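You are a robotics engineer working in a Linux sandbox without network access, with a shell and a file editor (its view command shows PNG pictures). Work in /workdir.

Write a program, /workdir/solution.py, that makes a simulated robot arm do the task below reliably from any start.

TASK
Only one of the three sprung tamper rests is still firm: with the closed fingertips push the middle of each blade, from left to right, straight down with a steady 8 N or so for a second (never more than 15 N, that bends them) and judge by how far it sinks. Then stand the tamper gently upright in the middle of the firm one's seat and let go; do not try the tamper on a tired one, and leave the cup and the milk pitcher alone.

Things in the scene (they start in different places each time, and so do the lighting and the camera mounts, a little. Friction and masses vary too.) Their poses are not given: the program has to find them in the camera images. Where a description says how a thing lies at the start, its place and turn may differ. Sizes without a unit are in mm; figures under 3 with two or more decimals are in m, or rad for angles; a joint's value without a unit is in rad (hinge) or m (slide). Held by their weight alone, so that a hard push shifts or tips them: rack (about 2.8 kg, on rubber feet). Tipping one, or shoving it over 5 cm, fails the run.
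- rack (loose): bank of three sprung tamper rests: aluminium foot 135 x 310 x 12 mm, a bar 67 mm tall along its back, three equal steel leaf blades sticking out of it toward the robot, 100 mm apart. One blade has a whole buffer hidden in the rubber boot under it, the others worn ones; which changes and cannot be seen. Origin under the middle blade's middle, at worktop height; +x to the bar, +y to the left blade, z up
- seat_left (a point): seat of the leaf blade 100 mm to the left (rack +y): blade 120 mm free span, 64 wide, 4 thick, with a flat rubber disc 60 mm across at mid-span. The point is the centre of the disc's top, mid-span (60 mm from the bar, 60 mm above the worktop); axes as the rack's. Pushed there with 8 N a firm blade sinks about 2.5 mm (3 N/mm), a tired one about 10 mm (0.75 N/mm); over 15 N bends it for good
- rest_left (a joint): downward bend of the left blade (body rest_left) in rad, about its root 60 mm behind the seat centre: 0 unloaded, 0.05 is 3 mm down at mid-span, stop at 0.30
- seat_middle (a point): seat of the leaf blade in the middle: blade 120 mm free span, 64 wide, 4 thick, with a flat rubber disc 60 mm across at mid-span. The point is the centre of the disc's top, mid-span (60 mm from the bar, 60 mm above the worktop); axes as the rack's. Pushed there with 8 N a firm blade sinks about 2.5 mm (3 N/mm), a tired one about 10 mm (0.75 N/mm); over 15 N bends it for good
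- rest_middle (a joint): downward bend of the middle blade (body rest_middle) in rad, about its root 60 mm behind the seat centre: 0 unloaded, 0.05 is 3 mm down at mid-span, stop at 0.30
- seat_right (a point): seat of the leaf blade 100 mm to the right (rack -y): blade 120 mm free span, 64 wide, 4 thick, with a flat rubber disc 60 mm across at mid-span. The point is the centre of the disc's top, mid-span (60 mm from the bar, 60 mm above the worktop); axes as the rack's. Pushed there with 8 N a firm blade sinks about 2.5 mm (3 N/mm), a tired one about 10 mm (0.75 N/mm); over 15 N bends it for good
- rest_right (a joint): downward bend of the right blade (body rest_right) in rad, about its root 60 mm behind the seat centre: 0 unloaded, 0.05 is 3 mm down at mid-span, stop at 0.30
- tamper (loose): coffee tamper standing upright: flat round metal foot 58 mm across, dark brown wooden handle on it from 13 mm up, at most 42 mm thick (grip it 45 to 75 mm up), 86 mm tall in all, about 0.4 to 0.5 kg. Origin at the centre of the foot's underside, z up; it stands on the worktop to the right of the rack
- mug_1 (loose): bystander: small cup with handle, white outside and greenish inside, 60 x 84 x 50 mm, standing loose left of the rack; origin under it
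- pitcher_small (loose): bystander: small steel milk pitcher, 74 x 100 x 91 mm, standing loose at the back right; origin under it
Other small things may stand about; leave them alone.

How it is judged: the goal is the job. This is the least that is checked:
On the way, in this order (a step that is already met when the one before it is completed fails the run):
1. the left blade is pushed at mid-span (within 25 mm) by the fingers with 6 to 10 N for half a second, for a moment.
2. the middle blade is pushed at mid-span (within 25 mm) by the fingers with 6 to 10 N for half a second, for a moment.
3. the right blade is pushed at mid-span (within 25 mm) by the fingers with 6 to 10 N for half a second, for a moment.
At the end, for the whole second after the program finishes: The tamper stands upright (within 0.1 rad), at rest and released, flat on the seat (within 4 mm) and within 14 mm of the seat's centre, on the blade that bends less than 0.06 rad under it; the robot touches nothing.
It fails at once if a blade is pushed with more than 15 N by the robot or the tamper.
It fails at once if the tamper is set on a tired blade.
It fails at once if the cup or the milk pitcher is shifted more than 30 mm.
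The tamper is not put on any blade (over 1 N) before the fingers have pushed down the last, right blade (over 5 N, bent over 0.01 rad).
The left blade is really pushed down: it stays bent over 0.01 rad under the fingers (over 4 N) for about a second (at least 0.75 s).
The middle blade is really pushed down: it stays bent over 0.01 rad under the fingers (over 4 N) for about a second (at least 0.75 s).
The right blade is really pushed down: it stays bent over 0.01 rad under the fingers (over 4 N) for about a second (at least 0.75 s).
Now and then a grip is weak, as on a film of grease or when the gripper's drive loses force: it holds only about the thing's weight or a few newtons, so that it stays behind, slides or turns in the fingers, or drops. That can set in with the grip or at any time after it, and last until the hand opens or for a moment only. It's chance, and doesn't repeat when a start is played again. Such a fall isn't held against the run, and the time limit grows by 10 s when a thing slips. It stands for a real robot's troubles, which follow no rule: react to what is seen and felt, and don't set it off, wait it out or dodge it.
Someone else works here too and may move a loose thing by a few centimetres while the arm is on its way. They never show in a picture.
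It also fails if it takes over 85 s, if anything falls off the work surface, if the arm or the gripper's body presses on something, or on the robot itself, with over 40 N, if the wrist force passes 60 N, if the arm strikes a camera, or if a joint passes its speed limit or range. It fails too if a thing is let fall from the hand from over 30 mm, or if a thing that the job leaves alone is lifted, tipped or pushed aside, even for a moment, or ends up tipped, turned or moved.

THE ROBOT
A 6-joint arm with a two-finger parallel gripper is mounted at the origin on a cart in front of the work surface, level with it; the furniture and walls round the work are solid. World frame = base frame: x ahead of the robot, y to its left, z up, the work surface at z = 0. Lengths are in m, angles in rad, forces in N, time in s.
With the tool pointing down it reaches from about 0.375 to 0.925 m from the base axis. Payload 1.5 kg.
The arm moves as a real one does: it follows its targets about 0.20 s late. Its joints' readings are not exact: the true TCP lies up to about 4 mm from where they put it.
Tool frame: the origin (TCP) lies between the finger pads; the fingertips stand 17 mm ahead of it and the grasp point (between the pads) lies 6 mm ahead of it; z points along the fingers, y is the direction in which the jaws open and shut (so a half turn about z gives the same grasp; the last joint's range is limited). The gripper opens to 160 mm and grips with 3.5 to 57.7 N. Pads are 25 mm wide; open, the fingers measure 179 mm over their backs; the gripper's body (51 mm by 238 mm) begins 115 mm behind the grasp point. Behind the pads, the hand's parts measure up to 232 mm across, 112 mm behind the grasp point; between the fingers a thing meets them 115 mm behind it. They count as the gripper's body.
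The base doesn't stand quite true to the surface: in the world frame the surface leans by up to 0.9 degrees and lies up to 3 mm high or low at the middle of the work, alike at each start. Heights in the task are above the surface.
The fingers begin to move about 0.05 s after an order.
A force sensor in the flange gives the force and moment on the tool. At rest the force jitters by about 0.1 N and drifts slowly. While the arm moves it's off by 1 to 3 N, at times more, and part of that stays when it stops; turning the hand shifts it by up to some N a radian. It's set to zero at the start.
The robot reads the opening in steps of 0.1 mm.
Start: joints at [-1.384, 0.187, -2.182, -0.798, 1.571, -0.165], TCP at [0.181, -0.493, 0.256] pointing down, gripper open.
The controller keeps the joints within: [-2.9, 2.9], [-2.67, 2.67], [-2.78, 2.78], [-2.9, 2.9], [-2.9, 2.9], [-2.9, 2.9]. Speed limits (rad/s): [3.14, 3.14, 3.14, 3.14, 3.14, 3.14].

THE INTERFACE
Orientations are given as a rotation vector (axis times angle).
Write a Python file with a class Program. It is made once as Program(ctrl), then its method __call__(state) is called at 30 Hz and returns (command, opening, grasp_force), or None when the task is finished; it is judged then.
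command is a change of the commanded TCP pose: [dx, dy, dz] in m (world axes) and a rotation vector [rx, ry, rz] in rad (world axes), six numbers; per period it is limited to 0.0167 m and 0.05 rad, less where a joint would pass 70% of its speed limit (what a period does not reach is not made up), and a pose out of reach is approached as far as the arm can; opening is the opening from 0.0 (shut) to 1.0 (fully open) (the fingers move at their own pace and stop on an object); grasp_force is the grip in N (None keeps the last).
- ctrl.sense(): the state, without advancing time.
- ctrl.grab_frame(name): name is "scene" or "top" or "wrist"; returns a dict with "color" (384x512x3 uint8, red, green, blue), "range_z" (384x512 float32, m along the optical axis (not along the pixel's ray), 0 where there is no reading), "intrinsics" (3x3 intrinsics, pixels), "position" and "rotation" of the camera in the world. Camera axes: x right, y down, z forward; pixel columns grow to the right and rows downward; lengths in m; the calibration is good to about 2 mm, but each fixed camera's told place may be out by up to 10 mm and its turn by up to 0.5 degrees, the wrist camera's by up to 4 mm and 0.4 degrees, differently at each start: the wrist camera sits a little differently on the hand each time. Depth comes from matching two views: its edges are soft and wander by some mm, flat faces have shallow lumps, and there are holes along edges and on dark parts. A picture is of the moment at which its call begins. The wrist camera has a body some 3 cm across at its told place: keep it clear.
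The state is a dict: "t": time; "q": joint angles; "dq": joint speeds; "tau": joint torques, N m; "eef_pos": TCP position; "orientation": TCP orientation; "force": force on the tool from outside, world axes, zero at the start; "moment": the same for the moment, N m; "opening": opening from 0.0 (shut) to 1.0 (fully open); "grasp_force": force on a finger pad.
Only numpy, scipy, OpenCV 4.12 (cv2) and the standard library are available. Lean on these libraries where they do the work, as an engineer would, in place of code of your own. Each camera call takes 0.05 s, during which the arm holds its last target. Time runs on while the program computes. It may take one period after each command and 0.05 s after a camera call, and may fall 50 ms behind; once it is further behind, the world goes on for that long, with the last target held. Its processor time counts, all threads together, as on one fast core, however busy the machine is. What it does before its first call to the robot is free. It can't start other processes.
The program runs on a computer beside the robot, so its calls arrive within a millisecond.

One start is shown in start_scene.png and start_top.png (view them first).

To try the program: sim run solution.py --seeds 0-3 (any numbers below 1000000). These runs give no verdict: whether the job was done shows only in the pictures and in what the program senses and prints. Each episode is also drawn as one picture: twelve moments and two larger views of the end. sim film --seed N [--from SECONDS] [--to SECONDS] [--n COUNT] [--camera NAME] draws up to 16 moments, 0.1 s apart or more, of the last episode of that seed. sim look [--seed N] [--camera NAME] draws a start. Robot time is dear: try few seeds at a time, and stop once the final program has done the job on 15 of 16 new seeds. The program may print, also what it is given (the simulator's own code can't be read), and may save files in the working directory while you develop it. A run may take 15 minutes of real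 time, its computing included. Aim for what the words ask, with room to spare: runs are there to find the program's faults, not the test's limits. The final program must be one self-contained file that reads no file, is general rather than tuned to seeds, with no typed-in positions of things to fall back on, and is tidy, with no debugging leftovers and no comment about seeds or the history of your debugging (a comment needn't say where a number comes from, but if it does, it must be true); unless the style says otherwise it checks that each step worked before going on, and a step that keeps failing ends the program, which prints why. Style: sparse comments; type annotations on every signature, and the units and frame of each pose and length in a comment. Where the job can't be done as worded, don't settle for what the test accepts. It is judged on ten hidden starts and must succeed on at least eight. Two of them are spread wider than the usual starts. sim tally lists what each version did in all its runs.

View /workdir/start_scene.png

View /workdir/start_top.png

```bash
cd /workdir; ls -la; sim --help; sim run --help; sim look --help; nproc; python3 -c "import matplotlib; print('mpl')"
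```

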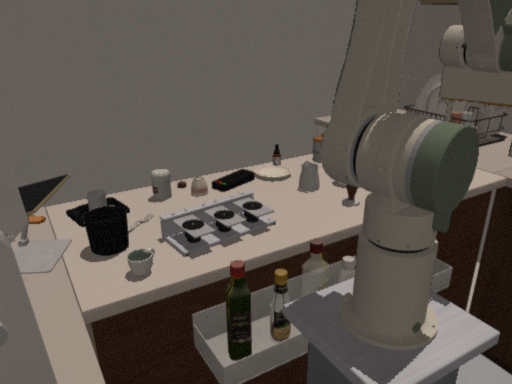

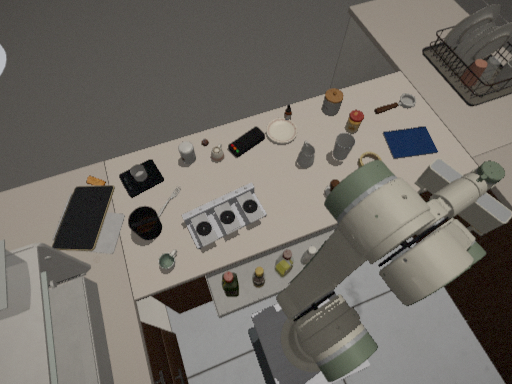

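```text
total 620
drwxr-xr-x  3 agent agent   4096 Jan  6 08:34 .
drwxr-xr-x 23 root  root    4096 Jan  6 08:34 ..
drwxr-xr-x  2 agent agent   4096 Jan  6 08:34 pics
-rw-r--r--  1 agent agent 306047 Jan  1  1970 start_scene.png
-rw-r--r--  1 agent agent 311936 Jan  1  1970 start_top.png
usage: sim [-h] {run,look,film,tally} ...

positional arguments:
  {run,look,film,tally}

options:
  -h, --help            show this help message and exit
usage: sim run [-h] [--seeds SEEDS] [--film] program

positional arguments:
  program

options:
  -h, --help     show this help message and exit
  --seeds SEEDS
  --film
usage: sim look [-h] [--seed SEED] [--camera CAMERA]

options:
  -h, --help       show this help message and exit
  --seed SEED
  --camera CAMERA
4
Traceback (most recent call last):
  File "<string>", line 1, in <module>
    import matplotlib; print('mpl')
    ^^^^^^^^^^^^^^^^^
ModuleNotFoundError: No module named 'matplotlib'
```

```bash
cd /workdir; mkdir -p dev; cat > dev/cap0.py <<'E'
import numpy as np, pickle, time
class Program:
    def __init__(s, ctrl): s.c=ctrl
    def __call__(s, st):
        d={n:s.c.grab_frame(n) for n in ("scene","top","wrist")}
        d['st']=st
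        print(st)
        for n in ("scene","top","wrist"): print(n,d[n]['position'],d[n]['rotation'],d[n]['intrinsics'])
        pickle.dump(d,open('/workdir/dev/s0_%d.pkl'%int(time.time()*1000),'wb'))
        return None
E
sim run dev/cap0.py --seeds 0-5; ls dev pics
```

```text
seed 0: ran (1.45 s)
  peaks (forces smoothed over 0.04 s; joint_speed as a share of its limit): {'wrist_N': 0.12, 'joint_speed': 0.0}
  printed:
    {'t': 0.0, 'q': array([-1.38431878,  0.18705112, -2.18966171, -0.79190385,  1.57075973,
           -0.16526904]), 'dq': array([-1.05540876e-04, -2.40881868e-05, -1.23036587e-03,  9.46297928e-05,
           -1.40115229e-03,  1.76085810e-04]), 'tau': array([ 3.15601955e-01, -3.46653984e+01,  1.97463619e+01, -5.02006474e+00,
            1.02492733e-02,  5.84278327e-03]), 'eef_pos': array([ 0.17979648, -0.48737603,  0.25073173]), 'orientation': array([-2.56780684,  1.79287273,  0.01571951]), 'force': array([0., 0., 0.]), 'moment': array([-3.07194935e-05, -4.32233088e-04,  2.61462290e-04]), 'grasp_force': 0.0, 'opening': 1.0003500875218805}
    scene [-0.46973178  0.58876965  0.57952682] [-1.06456244  1.98194275 -1.28637563] [[431.41835527   0.         259.41336278]
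     [  0.         431.41835527 195.71501971]
     [  0.           0.           1.        ]]
    top [0.05454727 0.23774656 1.24535953] [-1.53293447  2.39484803 -0.57075565] [[330.42996328   0.         253.65981054]
     [  0.         330.42996328 190.84703493]
     [  0.           0.           1.        ]]
    wrist [ 0.2146895  -0.54724465  0.43247647] [ 0.54064176 -3.03689155 -0.34741958] [[418.48227504   0.         258.59924133]
     [  0.         418.48227504 193.35742267]
     [  0.           0.           1.        ]]
seed 1: ran (1.45 s)
  peaks (forces smoothed over 0.04 s; joint_speed as a share of its limit): {'wrist_N': 0.12, 'joint_speed': 0.0}
  printed:
    {'t': 0.0, 'q': array([-1.38428612,  0.18708105, -2.18970726, -0.79193636,  1.57076895,
           -0.16518266]), 'dq': array([-0.0007053 ,  0.0003987 , -0.00110245,  0.00041949,  0.00026778,
            0.00093284]), 'tau': array([ 3.18792236e-01, -3.46846900e+01,  1.97536433e+01, -5.01787994e+00,
            2.65062359e-02,  1.36580995e-02]), 'eef_pos': array([ 0.17981158, -0.48735298,  0.25070322]), 'orientation': array([-2.5677289 ,  1.79292104,  0.01575822]), 'force': array([0., 0., 0.]), 'moment': array([0.00500983, 0.00333969, 0.00188776]), 'grasp_force': 0.0, 'opening': 1.0003500875218805}
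    scene [-0.45184448  0.60832357  0.57817298] [-1.10881774  1.95411194 -1.28722712] [[431.41835527   0.         259.41336278]
     [  0.         431.41835527 195.71501971]
     [  0.           0.           1.        ]]
    top [0.04928983 0.22857012 1.23775386] [-1.46553219  2.45162116 -0.54685856] [[330.42996328   0.         253.65981054]
     [  0.         330.42996328 190.84703493]
     [  0.           0.           1.        ]]
    wrist [ 0.21468552 -0.54724564  0.43247768] [ 0.54064176 -3.03689155 -0.34741958] [[418.48227504   0.         258.59924133]
     [  0.         418.48227504 193.35742267]
     [  0.           0.           1.        ]]
seed 2: ran (1.45 s)
  peaks (forces smoothed over 0.04 s; joint_speed as a share of its limit): {'wrist_N': 0.12, 'joint_speed': 0.0}
  printed:
    {'t': 0.0, 'q': array([-1.38424217,  0.18708216, -2.18968625, -0.7919069 ,  1.57073342,
           -0.16515646]), 'dq': array([-0.00081345, -0.0001428 ,  0.00018969,  0.00076851, -0.00015247,
           -0.00046164]), 'tau': array([ 3.15654806e-01, -3.46976581e+01,  1.97457870e+01, -5.02035802e+00,
            1.15841880e-02, -1.06392216e-02]), 'eef_pos': array([ 0.1798245 , -0.48734948,  0.25070579]), 'orientation': array([-2.56776045,  1.79290868,  0.01580849]), 'force': array([0., 0., 0.]), 'moment': array([-7.69065326e-05,  7.27818450e-04,  5.48843127e-04]), 'grasp_force': 0.0, 'opening': 1.0003500875218805}
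    scene [-0.47562566  0.59169002  0.58422187] [-1.10937467  1.96627117 -1.2910252 ] [[431.41835527   0.         259.41336278]
     [  0.         431.41835527 195.71501971]
     [  0.           0.           1.        ]]
    top [0.03944703 0.21911418 1.27120039] [-1.4959462   2.41585581 -0.54780436] [[330.42996328   0.         253.65981054]
     [  0.         330.42996328 190.84703493]
     [  0.           0.           1.        ]]
    wrist [ 0.21467674 -0.54724873  0.43248125] [ 0.54064176 -3.03689155 -0.34741958] [[418.48227504   0.         258.59924133]
     [  0.         418.48227504 193.35742267]
     [  0.           0.           1.        ]]
seed 3: ran (1.45 s)
  peaks (forces smoothed over 0.04 s; joint_speed as a share of its limit): {'wrist_N': 0.12, 'joint_speed': 0.0}
  printed:
    {'t': 0.0, 'q': array([-1.38427384,  0.18707629, -2.18971887, -0.79191061,  1.57081291,
           -0.16519987]), 'dq': array([-0.00095628,  0.00067915, -0.00026692,  0.00094116, -0.00084932,
           -0.00025797]), 'tau': array([ 3.03341619e-01, -3.47194457e+01,  1.97424727e+01, -5.00385296e+00,
            1.85264723e-02, -2.15163881e-03]), 'eef_pos': array([ 0.17982646, -0.48733674,  0.25069539]), 'orientation': array([-2.56771063,  1.79285255,  0.01574625]), 'force': array([0., 0., 0.]), 'moment': array([-0.00394396,  0.00061773,  0.00300658]), 'grasp_force': 0.0, 'opening': 1.0003500875218805}
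    scene [-0.46472016  0.60426704  0.588659  ] [-1.14155095  1.94151147 -1.30915303] [[431.41835527   0.         259.41336278]
     [  0.         431.41835527 195.71501971]
     [  0.           0.           1.        ]]
    top [0.05416373 0.2189404  1.26510607] [-1.5276781   2.41243594 -0.55188656] [[330.42996328   0.         253.65981054]
     [  0.         330.42996328 190.84703493]
     [  0.           0.           1.        ]]
    wrist [ 0.21468518 -0.54724488  0.43247689] [ 0.54064176 -3.03689155 -0.34741958] [[418.48227504   0.         258.59924133]
     [  0.         418.48227504 193.35742267]
     [  0.           0.           1.        ]]
seed 4: ran (1.45 s)
  peaks (forces smoothed over 0.04 s; joint_speed as a share of its limit): {'wrist_N': 0.12, 'joint_speed': 0.0}
  printed:
    {'t': 0.0, 'q': array([-1.38427843,  0.18708242, -2.18969547, -0.79188442,  1.57077576,
           -0.16520209]), 'dq': array([-6.34027551e-04,  4.51184774e-04, -6.08525118e-04,  6.84572745e-05,
           -1.07828612e-03,  3.82391239e-04]), 'tau': array([ 3.13089142e-01, -3.47090727e+01,  1.97424068e+01, -5.01452393e+00,
           -1.57265256e-03, -8.09246175e-03]), 'eef_pos': array([ 0.17981561, -0.48734364,  0.2506971 ]), 'orientation': array([-2.56772516,  1.7928667 ,  0.01579697]), 'force': array([0., 0., 0.]), 'moment': array([ 0.00069963, -0.00130854,  0.00612331]), 'grasp_force': 0.0, 'opening': 1.0003500875218805}
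    scene [-0.4584909   0.61385607  0.60348693] [-1.11983744  1.97638907 -1.2917284 ] [[431.41835527   0.         259.41336278]
     [  0.         431.41835527 195.71501971]
     [  0.           0.           1.        ]]
    top [0.05224158 0.22619895 1.23256822] [-1.47525537  2.42410392 -0.56993463] [[330.42996328   0.         253.65981054]
     [  0.         330.42996328 190.84703493]
     [  0.           0.           1.        ]]
    wrist [ 0.21468703 -0.54724554  0.43247752] [ 0.54064176 -3.03689155 -0.34741958] [[418.48227504   0.         258.59924133]
     [  0.         418.48227504 193.35742267]
     [  0.           0.           1.        ]]
seed 5: ran (1.45 s)
  peaks (forces smoothed over 0.04 s; joint_speed as a share of its limit): {'wrist_N': 0.12, 'joint_speed': 0.0}
  printed:
    {'t': 0.0, 'q': array([-1.38427138,  0.18704779, -2.18970397, -0.79196041,  1.57078197,
           -0.16524313]), 'dq': array([-0.00030357,  0.00116113, -0.00078466, -0.0003185 , -0.00041069,
            0.00016245]), 'tau': array([ 3.14544339e-01, -3.47360362e+01,  1.97276713e+01, -5.00774319e+00,
           -5.52119212e-03,  6.80730508e-03]), 'eef_pos': array([ 0.17982408, -0.4873604 ,  0.25072656]), 'orientation': array([-2.56782352,  1.79284364,  0.01567597]), 'force': array([0., 0., 0.]), 'moment': array([-0.00589302, -0.00207264, -0.00050276]), 'grasp_force': 0.0, 'opening': 1.0003500875218805}
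    scene [-0.46092521  0.61895819  0.57904642] [-1.09236925  1.93509693 -1.30789221] [[431.41835527   0.         259.41336278]
     [  0.         431.41835527 195.71501971]
     [  0.           0.           1.        ]]
    top [0.02827256 0.22564143 1.26402523] [-1.50596596  2.40185215 -0.57149518] [[330.42996328   0.         253.65981054]
     [  0.         330.42996328 190.84703493]
     [  0.           0.           1.        ]]
    wrist [ 0.21467904 -0.5472479   0.4324803 ] [ 0.54064176 -3.03689155 -0.34741958] [[418.48227504   0.         258.59924133]
     [  0.         418.48227504 193.35742267]
     [  0.           0.           1.        ]]
6 run
dev:
cap0.py
s0_1799224631983.pkl
s0_1799224632025.pkl
s0_1799224632066.pkl
s0_1799224632191.pkl
s0_1799224636520.pkl
s0_1799224636602.pkl

pics:
```

```bash
cd /workdir; cat > dev/v.py <<'E'
import numpy as np, pickle, glob, cv2
from scipy.spatial.transform import Rotation as R
def cloud(f):
    K=f['intrinsics'];z=f['range_z'];v,u=np.mgrid[:z.shape[0],:z.shape[1]]
    p=np.stack([(u-K[0,2])/K[0,0]*z,(v-K[1,2])/K[1,1]*z,z],-1)
    return p@R.from_rotvec(f['rotation']).as_matrix().T+f['position'], z>0
def ortho(f,res=0.002,zr=(-0.01,0.12)):
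    P,m=cloud(f); c=f['color'][m]; P=P[m]
    k=(P[:,2]<0.2)&(P[:,2]>-0.03);P=P[k];c=c[k]
    o=np.argsort(P[:,2]);P=P[o];c=c[o]
    H,W=int(.7/res),int(1.2/res)
    im=np.zeros((H,W,3),np.uint8);h=np.zeros((H,W,3),np.uint8)
    cm=cv2.applyColorMap((np.clip((P[:,2]-zr[0])/(zr[1]-zr[0]),0,1)*255).astype(np.uint8)[:,None],cv2.COLORMAP_TURBO)[:,0]
    r=((1.0-P[:,0])/res).astype(int);cc=((0.6-P[:,1])/res).astype(int)
    for dr in (0,1):
      for dc in (0,1):
        k=(r>=0)&(r<H-1)&(cc>=0)&(cc<W-1)
        im[r[k]+dr,cc[k]+dc]=c[k][:,::-1];h[r[k]+dr,cc[k]+dc]=cm[k]
    return np.hstack([im,h])
if __name__=='__main__':
    fs=sorted(glob.glob('dev/s0_*.pkl'))
    D=[pickle.load(open(f,'rb')) for f in fs]
    cv2.imwrite('dev/a.png',np.vstack([ortho(d['top']) for d in D[:4]]))
    cv2.imwrite('dev/b.png',np.vstack([np.hstack([d[n]['color'][...,::-1] for n in('scene','top','wrist')]) for d in D[2:]]))
    cv2.imwrite('dev/c.png',np.vstack([ortho(d['scene']) for d in D[:4]]))
E
python3 dev/v.py
```

View /workdir/dev/a.png

View /workdir/dev/b.png

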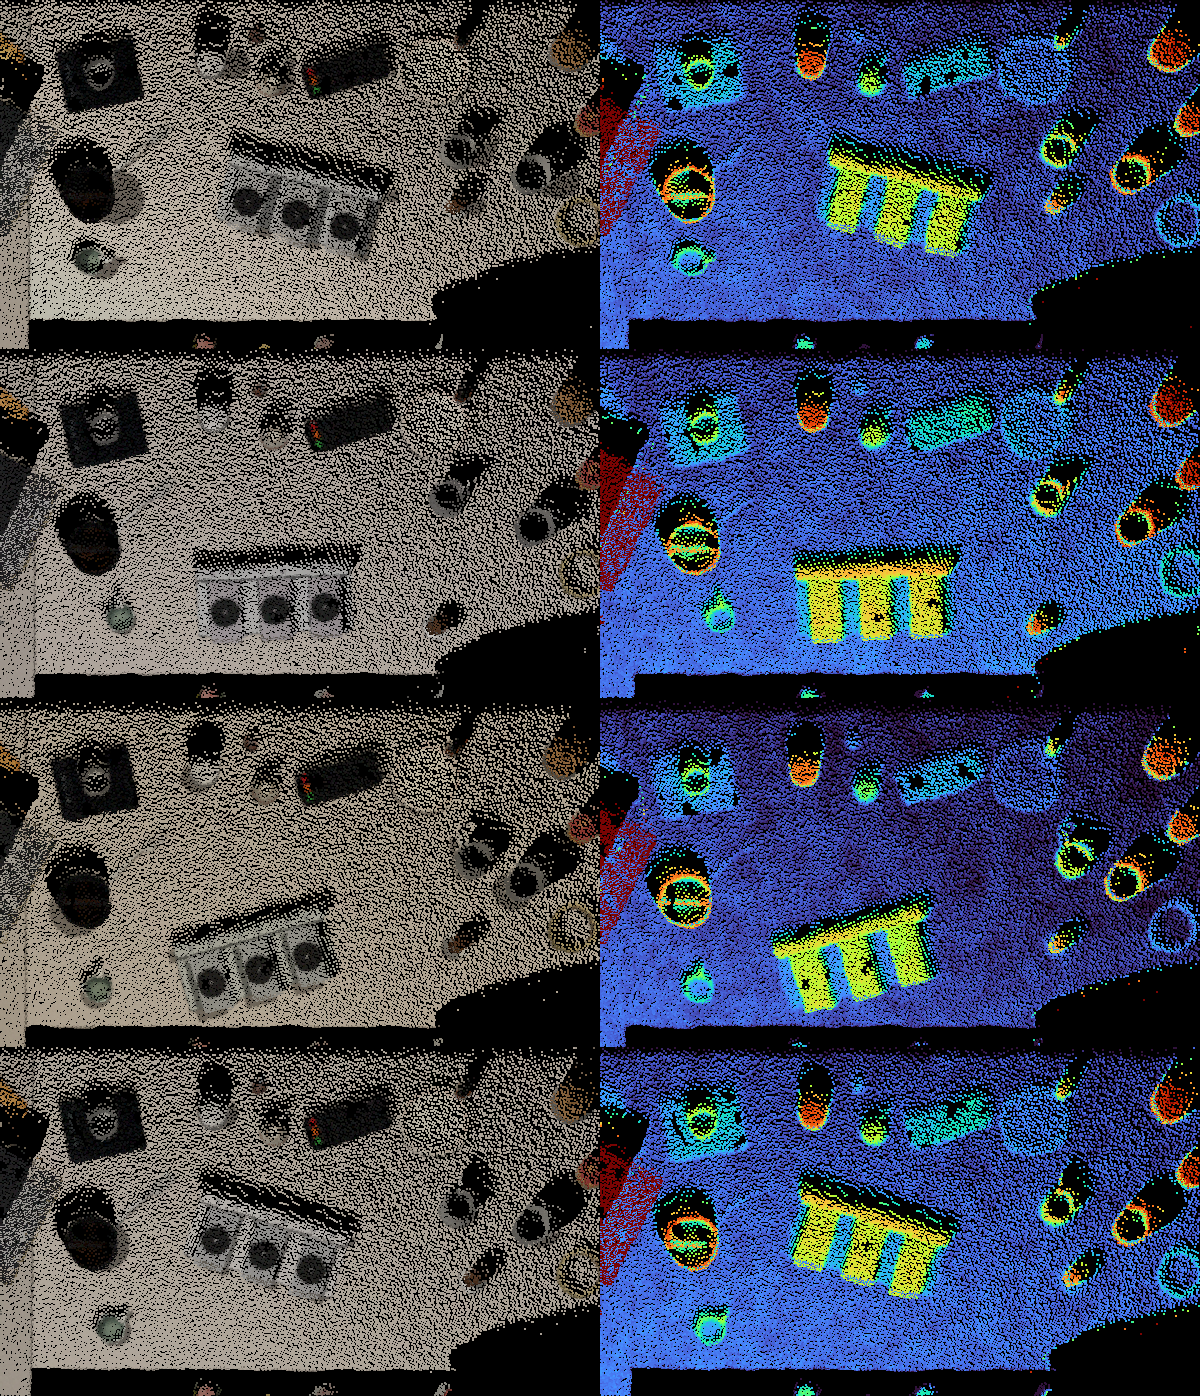

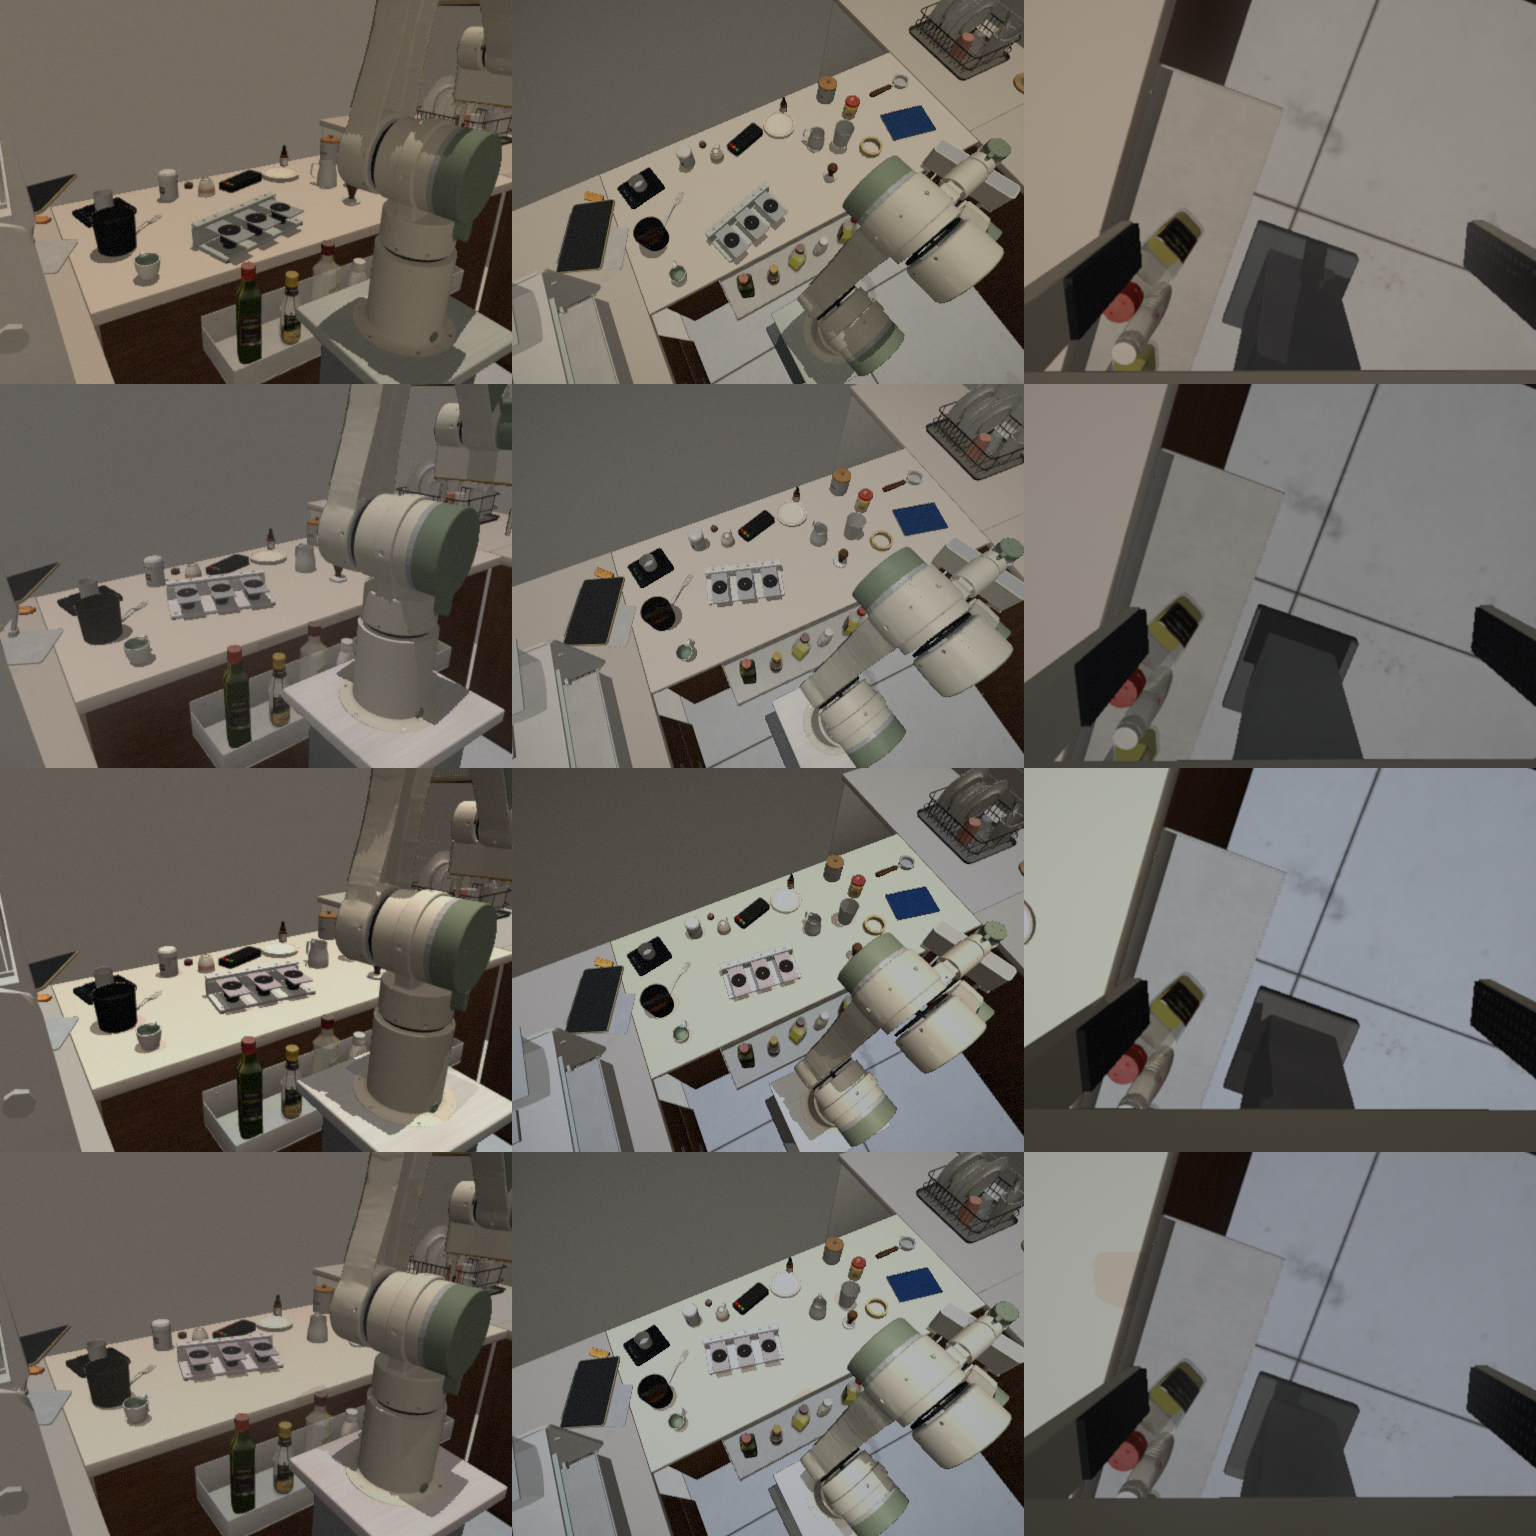

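```bash
cd /workdir; cat > dev/cap1.py <<'E'
import numpy as np, pickle, time, cv2
from scipy.spatial.transform import Rotation as R
def rect(f,z,x0,y0,nx,ny,res):
    K=f['intrinsics'];Rm=R.from_rotvec(f['rotation']).as_matrix()
    A=np.array([[res,0,x0],[0,res,y0],[0,0,z]])-np.outer(f['position'],[0,0,1])
    return cv2.warpPerspective(f['color'],K@Rm.T@A,(nx,ny),flags=cv2.INTER_LINEAR|cv2.WARP_INVERSE_MAP)
def rack(f):
    res=.003;g=rect(f,.06,.2,-.5,260,340,res).astype(np.float32).mean(2)
    best=(-1,)
    v,u=(np.mgrid[:111,:111]-55)*res
    for a in np.arange(-.7,.71,.05):
        x=u*np.cos(a)+v*np.sin(a);y=-u*np.sin(a)+v*np.cos(a)
        yy=y-np.clip(np.round(y/.1),-1,1)*.1
        m=((abs(x)<.058)&(abs(yy)<.03)).astype(np.float32);t=(np.hypot(x,yy)>.03).astype(np.float32)
        s=np.nan_to_num(cv2.matchTemplate(g,t,cv2.TM_CCOEFF_NORMED,mask=m),posinf=0,neginf=0)
        _,mx,_,l=cv2.minMaxLoc(s)
        if mx>best[0]:best=(mx,.2+(l[0]+55)*res,-.5+(l[1]+55)*res,a)
    return best
def down(a): return R.from_euler('z',a)*R.from_euler('x',np.pi)
class Program:
    def __init__(s, ctrl):
        s.c=ctrl;s.g=s.run();s.op=1.;s.log=[];s.fr={};s.cmd=np.zeros(3)
    def __call__(s, st):
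        s.st=st
        try: c=next(s.g)
        except StopIteration:
            pickle.dump((s.log,s.fr),open('/workdir/dev/s1_%d.pkl'%int(time.time()*1000),'wb'));return None
        s.cmd=s.cmd+c[:3]
        s.log.append(dict(st,cmd=s.cmd))
        return c,s.op,30.
    def wait(s,T):
        for i in range(int(T*30)): yield np.zeros(6)
    def move(s,p,yaw,T):
        d=np.r_[np.array(p)-s.st['eef_pos'],(down(yaw)*R.from_rotvec(s.st['orientation']).inv()).as_rotvec()]
        n=int(T*30);u=np.linspace(0,1,n+1);u=u**3*(10-15*u+6*u*u)
        for w in np.diff(u): yield d*w
        yield from s.wait(.6)
        print('err',s.st['t'],np.round((s.st['eef_pos']-p)*1e3,1),s.st['force'].round(2))
    def snap(s,n):
        s.fr[n]={k:s.c.grab_frame(k) for k in('wrist','top')};s.fr[n]['st']=s.st
    def run(s):
        _,x,y,a=r=rack(s.c.grab_frame('top'));print(r)
        yield from s.move([.5,-.33,.25],0,1.8);s.snap('t')
        yield from s.move([x,y,.25],a,1.8);s.snap('r')
        s.op=0
        yield from s.move([x,y,.16],a,1.2);s.snap('r2')
        for k in (1,0,-1):
            p=np.array([x-np.sin(a)*.1*k,y+np.cos(a)*.1*k,.11])
            yield from s.move(p,a,1.2);s.snap('h%d'%k)
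            p[2]=.09
            yield from s.move(p,a,.6)
            f0=s.st['force'][2]
            for i in range(300):
                if s.st['force'][2]-f0>5.5: break
                yield np.array([0,0,-.005/30,0,0,0])
            yield from s.wait(1)
            print(s.st['eef_pos'],s.st['force'][2]-f0);s.snap('p%d'%k)
            p[2]=.11
            yield from s.move(p,a,1)
        s.op=1
        yield from s.move([x,y,.2],0,1)
        yield from s.move([.55,-.33,.18],0,1.8);s.snap('t2')
E
sim run dev/cap1.py --seeds 0,3
```

```text
seed 0: ran (39.73 s, 0.22 s of it while the program computed)
  peaks (forces smoothed over 0.04 s; joint_speed as a share of its limit): {'wrist_N': 11.8, 'joint_speed': 0.34}
  printed:
    (0.9551182985305786, 0.587, 0.07300000000000006, np.float64(-0.2999999999999996))
    err 2.6667 [ 0.9 -5.6  4.8] [-8.42 -3.42 -0.69]
    err 5.1667 [ 0.2 -0.1 -0. ] [-7.08 -2.51 -0.38]
    err 7.0667 [0.1 0.3 0.2] [-6.83 -1.49  0.11]
    err 8.9667 [-0.1 -0.2 -0.1] [-6.83 -2.12  0.02]
    err 10.2667 [0.1 0.2 0.1] [-6.46 -1.8   0.14]
    [0.61645883 0.16885304 0.07277822] 6.923458834561246
    err 16.4333 [-0.  -0.1 -0.4] [-6.95 -1.71 -0.42]
    err 18.2333 [0.1 0.2 0.2] [-6.53 -1.3  -0.23]
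    err 19.5333 [ 0.1 -0.2  0.2] [-6.46 -1.57 -0.08]
    [0.58699179 0.07279129 0.07576091] 9.861021789578823
    err 25.2 [-0.1 -0.1 -0.7] [-6.72 -1.37 -0.6 ]
    err 27.0 [0.1 0.2 0.1] [-6.82 -1.35 -0.2 ]
    err 28.3 [ 0.  -0.2  0.2] [-6.94 -1.43  0.09]
    [ 0.55726426 -0.02267811  0.07343298] 6.481413526865143
    err 34.3333 [ 0.1 -0.1 -0.2] [-6.43 -1.6  -0.61]
    err 35.9333 [-0.1 -0.2 -0.2] [-8.51 -3.8  -0.32]
    err 38.3333 [0.3 0.6 0.4] [-7.37 -3.08 -0.49]
seed 3: ran (39.08 s, 0.23 s of it while the program computed)
  peaks (forces smoothed over 0.04 s; joint_speed as a share of its limit): {'wrist_N': 10.55, 'joint_speed': 0.23}; upsets: ['tamper was moved 25 mm at 1.4 s']
  printed:
    (0.9533512592315674, 0.48200000000000004, 0.049000000000000044, np.float64(0.05000000000000071))
    err 2.675 [ 0.9 -5.7  4.8] [-2.29  0.01 -0.68]
    err 5.175 [ 0.2 -0.1  0. ] [-2.06 -0.19 -0.5 ]
    err 7.075 [0.1 0.3 0.2] [-2.03  0.06  0.14]
    err 8.975 [-0.  -0.2 -0.1] [-1.96 -0.05 -0.4 ]
    err 10.275 [-0.   0.2  0. ] [-1.69 -0.1  -0.13]
    [0.47683719 0.1490945  0.07385085] 6.374917421707942
    err 16.2083 [-0.1 -0.1 -0.4] [-1.3  -0.1  -0.73]
    err 18.0083 [0.1 0.3 0.2] [-1.56  0.65 -0.56]
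    err 19.3083 [ 0.1 -0.2  0.2] [-1.68  0.07 -0.33]
    [0.48192894 0.04875622 0.07428596] 6.523583495869184
    err 25.175 [-0.1  0.  -0.3] [-1.98  0.37 -0.96]
    err 26.975 [0.1 0.2 0.2] [-1.58  0.42 -0.29]
    err 28.275 [ 0.1 -0.2  0.2] [-1.99 -0.47 -0.07]
    [ 0.48698385 -0.05112789  0.07692974] 9.140804259500921
    err 33.675 [-0.   0.1 -0.6] [-1.78  0.34 -1.  ]
    err 35.275 [-0.1 -0.2 -0.3] [-1.59 -0.1  -0.75]
    err 37.675 [0.2 0.5 0.4] [-1.47  0.5  -0.44]
seed 0 drawn, picture: /workdir/pics/film_8_0.png
seed 3 drawn, picture: /workdir/pics/film_8_3.png
2 run
```

```bash
cd /workdir; cat > dev/v1.py <<'E'
import sys; sys.path.insert(0,'dev')
from v import *
fs=sorted(glob.glob('dev/s1_*.pkl'))
rows=[]
for f in fs:
    log,fr=pickle.load(open(f,'rb'))
    for ks in (('t','r','r2'),('h0','p0','t2')):
        rows.append(np.hstack([fr[k]['wrist']['color'][...,::-1] for k in ks]))
    w=fr['r']['wrist'];st=fr['r']['st'];Rt=R.from_rotvec(st['orientation'])
    print(Rt.inv().apply(w['position']-st['eef_pos']),(Rt.inv()*R.from_rotvec(w['rotation'])).as_matrix().round(3))
cv2.imwrite('dev/a.png',np.vstack(rows))
log,fr=pickle.load(open(fs[0],'rb'))
for l in log:
    if 19<l['t']<25.3 : print('%.2f'%l['t'],'%.2f %.2f'%(l['eef_pos'][2]*1e3,(l['cmd'][2]+.256)*1e3),l['force'].round(2)) if int(round(l['t']*30))%2==0 else 0
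E
python3 dev/v1.py
```

View /workdir/dev/a.png

```text
[ 0.0657404  -0.01252389 -0.18273308] [[ 0.    -0.977 -0.212]
 [ 1.     0.     0.   ]
 [ 0.    -0.212  0.977]]
[ 0.06573242 -0.01251316 -0.18273816] [[ 0.    -0.977 -0.212]
 [ 1.     0.     0.   ]
 [ 0.    -0.212  0.977]]
19.01 90.43 90.48 [-1.74  0.18 -0.27]
19.07 90.44 90.48 [-1.77  0.34 -0.4 ]
19.14 90.40 90.48 [-1.86  0.07 -0.55]
19.21 90.34 90.48 [-1.59  0.2  -0.31]
19.27 90.22 90.48 [-1.87  0.36 -0.17]
19.34 90.15 90.15 [-1.73 -0.06 -0.02]
19.41 90.10 89.82 [-1.88  0.1  -0.07]
19.48 90.02 89.48 [-1.63  0.04 -0.04]
19.54 89.78 89.15 [-1.62  0.03 -0.12]
19.61 89.45 88.82 [-1.95  0.03 -0.01]
19.68 89.10 88.48 [-1.6   0.2   0.04]
19.74 88.76 88.15 [-1.5  0.1  0.1]
19.81 88.42 87.82 [-1.48 -0.09  0.13]
19.88 88.07 87.48 [-1.32  0.36  0.06]
19.94 87.74 87.15 [-1.7   0.27  0.24]
20.01 87.45 86.82 [-1.62  0.54  0.26]
20.07 87.10 86.48 [-1.77  0.71 -0.  ]
20.14 86.77 86.15 [-1.87  0.27 -0.24]
20.21 86.46 85.82 [-1.92  0.15  0.16]
20.27 86.11 85.48 [-2.04  0.26  0.09]
20.34 85.78 85.15 [-2.11  0.15  0.07]
20.41 85.44 84.82 [-2.06  0.36 -0.01]
20.48 85.15 84.48 [-1.96  0.17 -0.24]
20.54 84.78 84.15 [-1.62  0.29 -0.03]
20.61 84.42 83.82 [-1.61  0.42  0.24]
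20.68 84.15 83.48 [-1.97  0.18  0.05]
20.74 83.75 83.15 [-2.36  0.03 -0.06]
20.81 83.45 82.82 [-1.71  0.19 -0.2 ]
20.88 83.13 82.48 [-1.72  0.32  0.08]
20.94 82.76 82.15 [-1.72  0.33 -0.08]
21.01 82.44 81.82 [-1.71  0.24 -0.18]
21.07 82.09 81.48 [-1.9   0.19 -0.03]
21.14 81.78 81.15 [-1.66  0.33  0.05]
21.21 81.45 80.82 [-1.46  0.1  -0.21]
21.27 81.13 80.48 [-1.79  0.07 -0.17]
21.34 80.76 80.15 [-1.8   0.01 -0.25]
21.41 80.45 79.82 [-1.64 -0.08 -0.08]
21.48 80.11 79.48 [-1.71  0.26  0.19]
21.54 79.80 79.15 [-2.06 -0.01 -0.14]
21.61 79.45 78.82 [-1.94 -0.15 -0.06]
21.68 79.15 78.48 [-2.24  0.02  0.66]
21.74 78.78 78.15 [-1.91 -0.05  0.86]
21.81 78.48 77.82 [-2.22  0.09  1.41]
21.88 78.13 77.48 [-2.51  0.2   1.79]
21.94 77.85 77.15 [-3.17  0.39  2.36]
22.01 77.51 76.82 [-3.15  0.17  2.72]
22.07 77.18 76.48 [-3.6   0.16  2.73]
22.14 76.83 76.15 [-3.84 -0.08  3.04]
22.21 76.52 75.82 [-3.86 -0.01  3.63]
22.27 76.17 75.48 [-4.29  0.09  4.06]
22.34 75.86 75.15 [-4.54  0.63  4.71]
22.41 75.53 74.82 [-4.72  0.31  5.1 ]
22.48 75.16 74.65 [-4.92  0.39  5.38]
22.54 74.90 74.65 [-4.98  0.33  5.93]
22.61 74.56 74.65 [-4.98 -0.01  5.9 ]
22.68 74.39 74.65 [-5.42 -0.12  6.07]
22.74 74.32 74.65 [-4.85  0.2   6.34]
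22.81 74.29 74.65 [-5.13  0.21  6.1 ]
22.88 74.27 74.65 [-5.1   0.3   6.15]
22.94 74.30 74.65 [-5.27  0.33  6.45]
23.01 74.27 74.65 [-5.14  0.11  6.27]
23.07 74.28 74.65 [-5.33  0.43  6.09]
23.14 74.29 74.65 [-5.35  0.27  6.31]
23.21 74.26 74.65 [-5.23  0.16  6.26]
23.27 74.30 74.65 [-5.25  0.27  6.07]
23.34 74.29 74.65 [-5.21  0.31  6.22]
23.41 74.26 74.65 [-5.35  0.25  6.19]
23.48 74.29 74.66 [-5.29  0.41  6.2 ]
23.61 74.28 74.75 [-5.15  0.11  6.21]
23.68 74.29 75.34 [-5.3   0.32  6.29]
23.74 74.26 76.72 [-5.33  0.47  6.17]
23.81 74.29 79.00 [-5.24  0.35  6.14]
23.88 74.61 82.15 [-4.67  0.47  5.28]
23.94 75.70 85.99 [-2.94  0.72  3.64]
24.01 77.65 90.28 [-0.6   0.32  0.36]
24.07 80.21 94.73 [-1.44  0.42 -1.63]
24.14 83.90 99.03 [-1.89  0.41 -1.36]
24.21 88.28 102.87 [-1.4   0.14 -0.8 ]
24.27 92.69 106.01 [-2.   0.8 -0.9]
24.34 97.13 108.30 [-1.65  0.41 -1.42]
24.41 101.11 109.68 [-1.75  0.45 -0.54]
24.48 104.36 110.27 [-1.99 -0.08 -0.76]
24.54 106.79 110.36 [-1.69  0.01 -0.51]
24.61 108.35 110.36 [-1.59  0.31 -0.36]
24.68 109.06 110.36 [-1.27 -0.02 -0.78]
24.74 109.30 110.36 [-1.78 -0.15 -0.77]
24.81 109.33 110.36 [-1.78  0.06 -0.99]
24.88 109.36 110.36 [-1.72  0.31 -0.98]
24.94 109.45 110.36 [-1.6   0.17 -1.07]
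25.01 109.55 110.36 [-1.8  0.2 -0.7]
25.07 109.60 110.36 [-1.63  0.17 -1.02]
25.14 109.65 110.36 [-1.84  0.1  -0.81]
25.21 109.75 110.36 [-1.84  0.03 -0.77]
25.27 109.80 110.37 [-1.77  0.34 -0.83]
```

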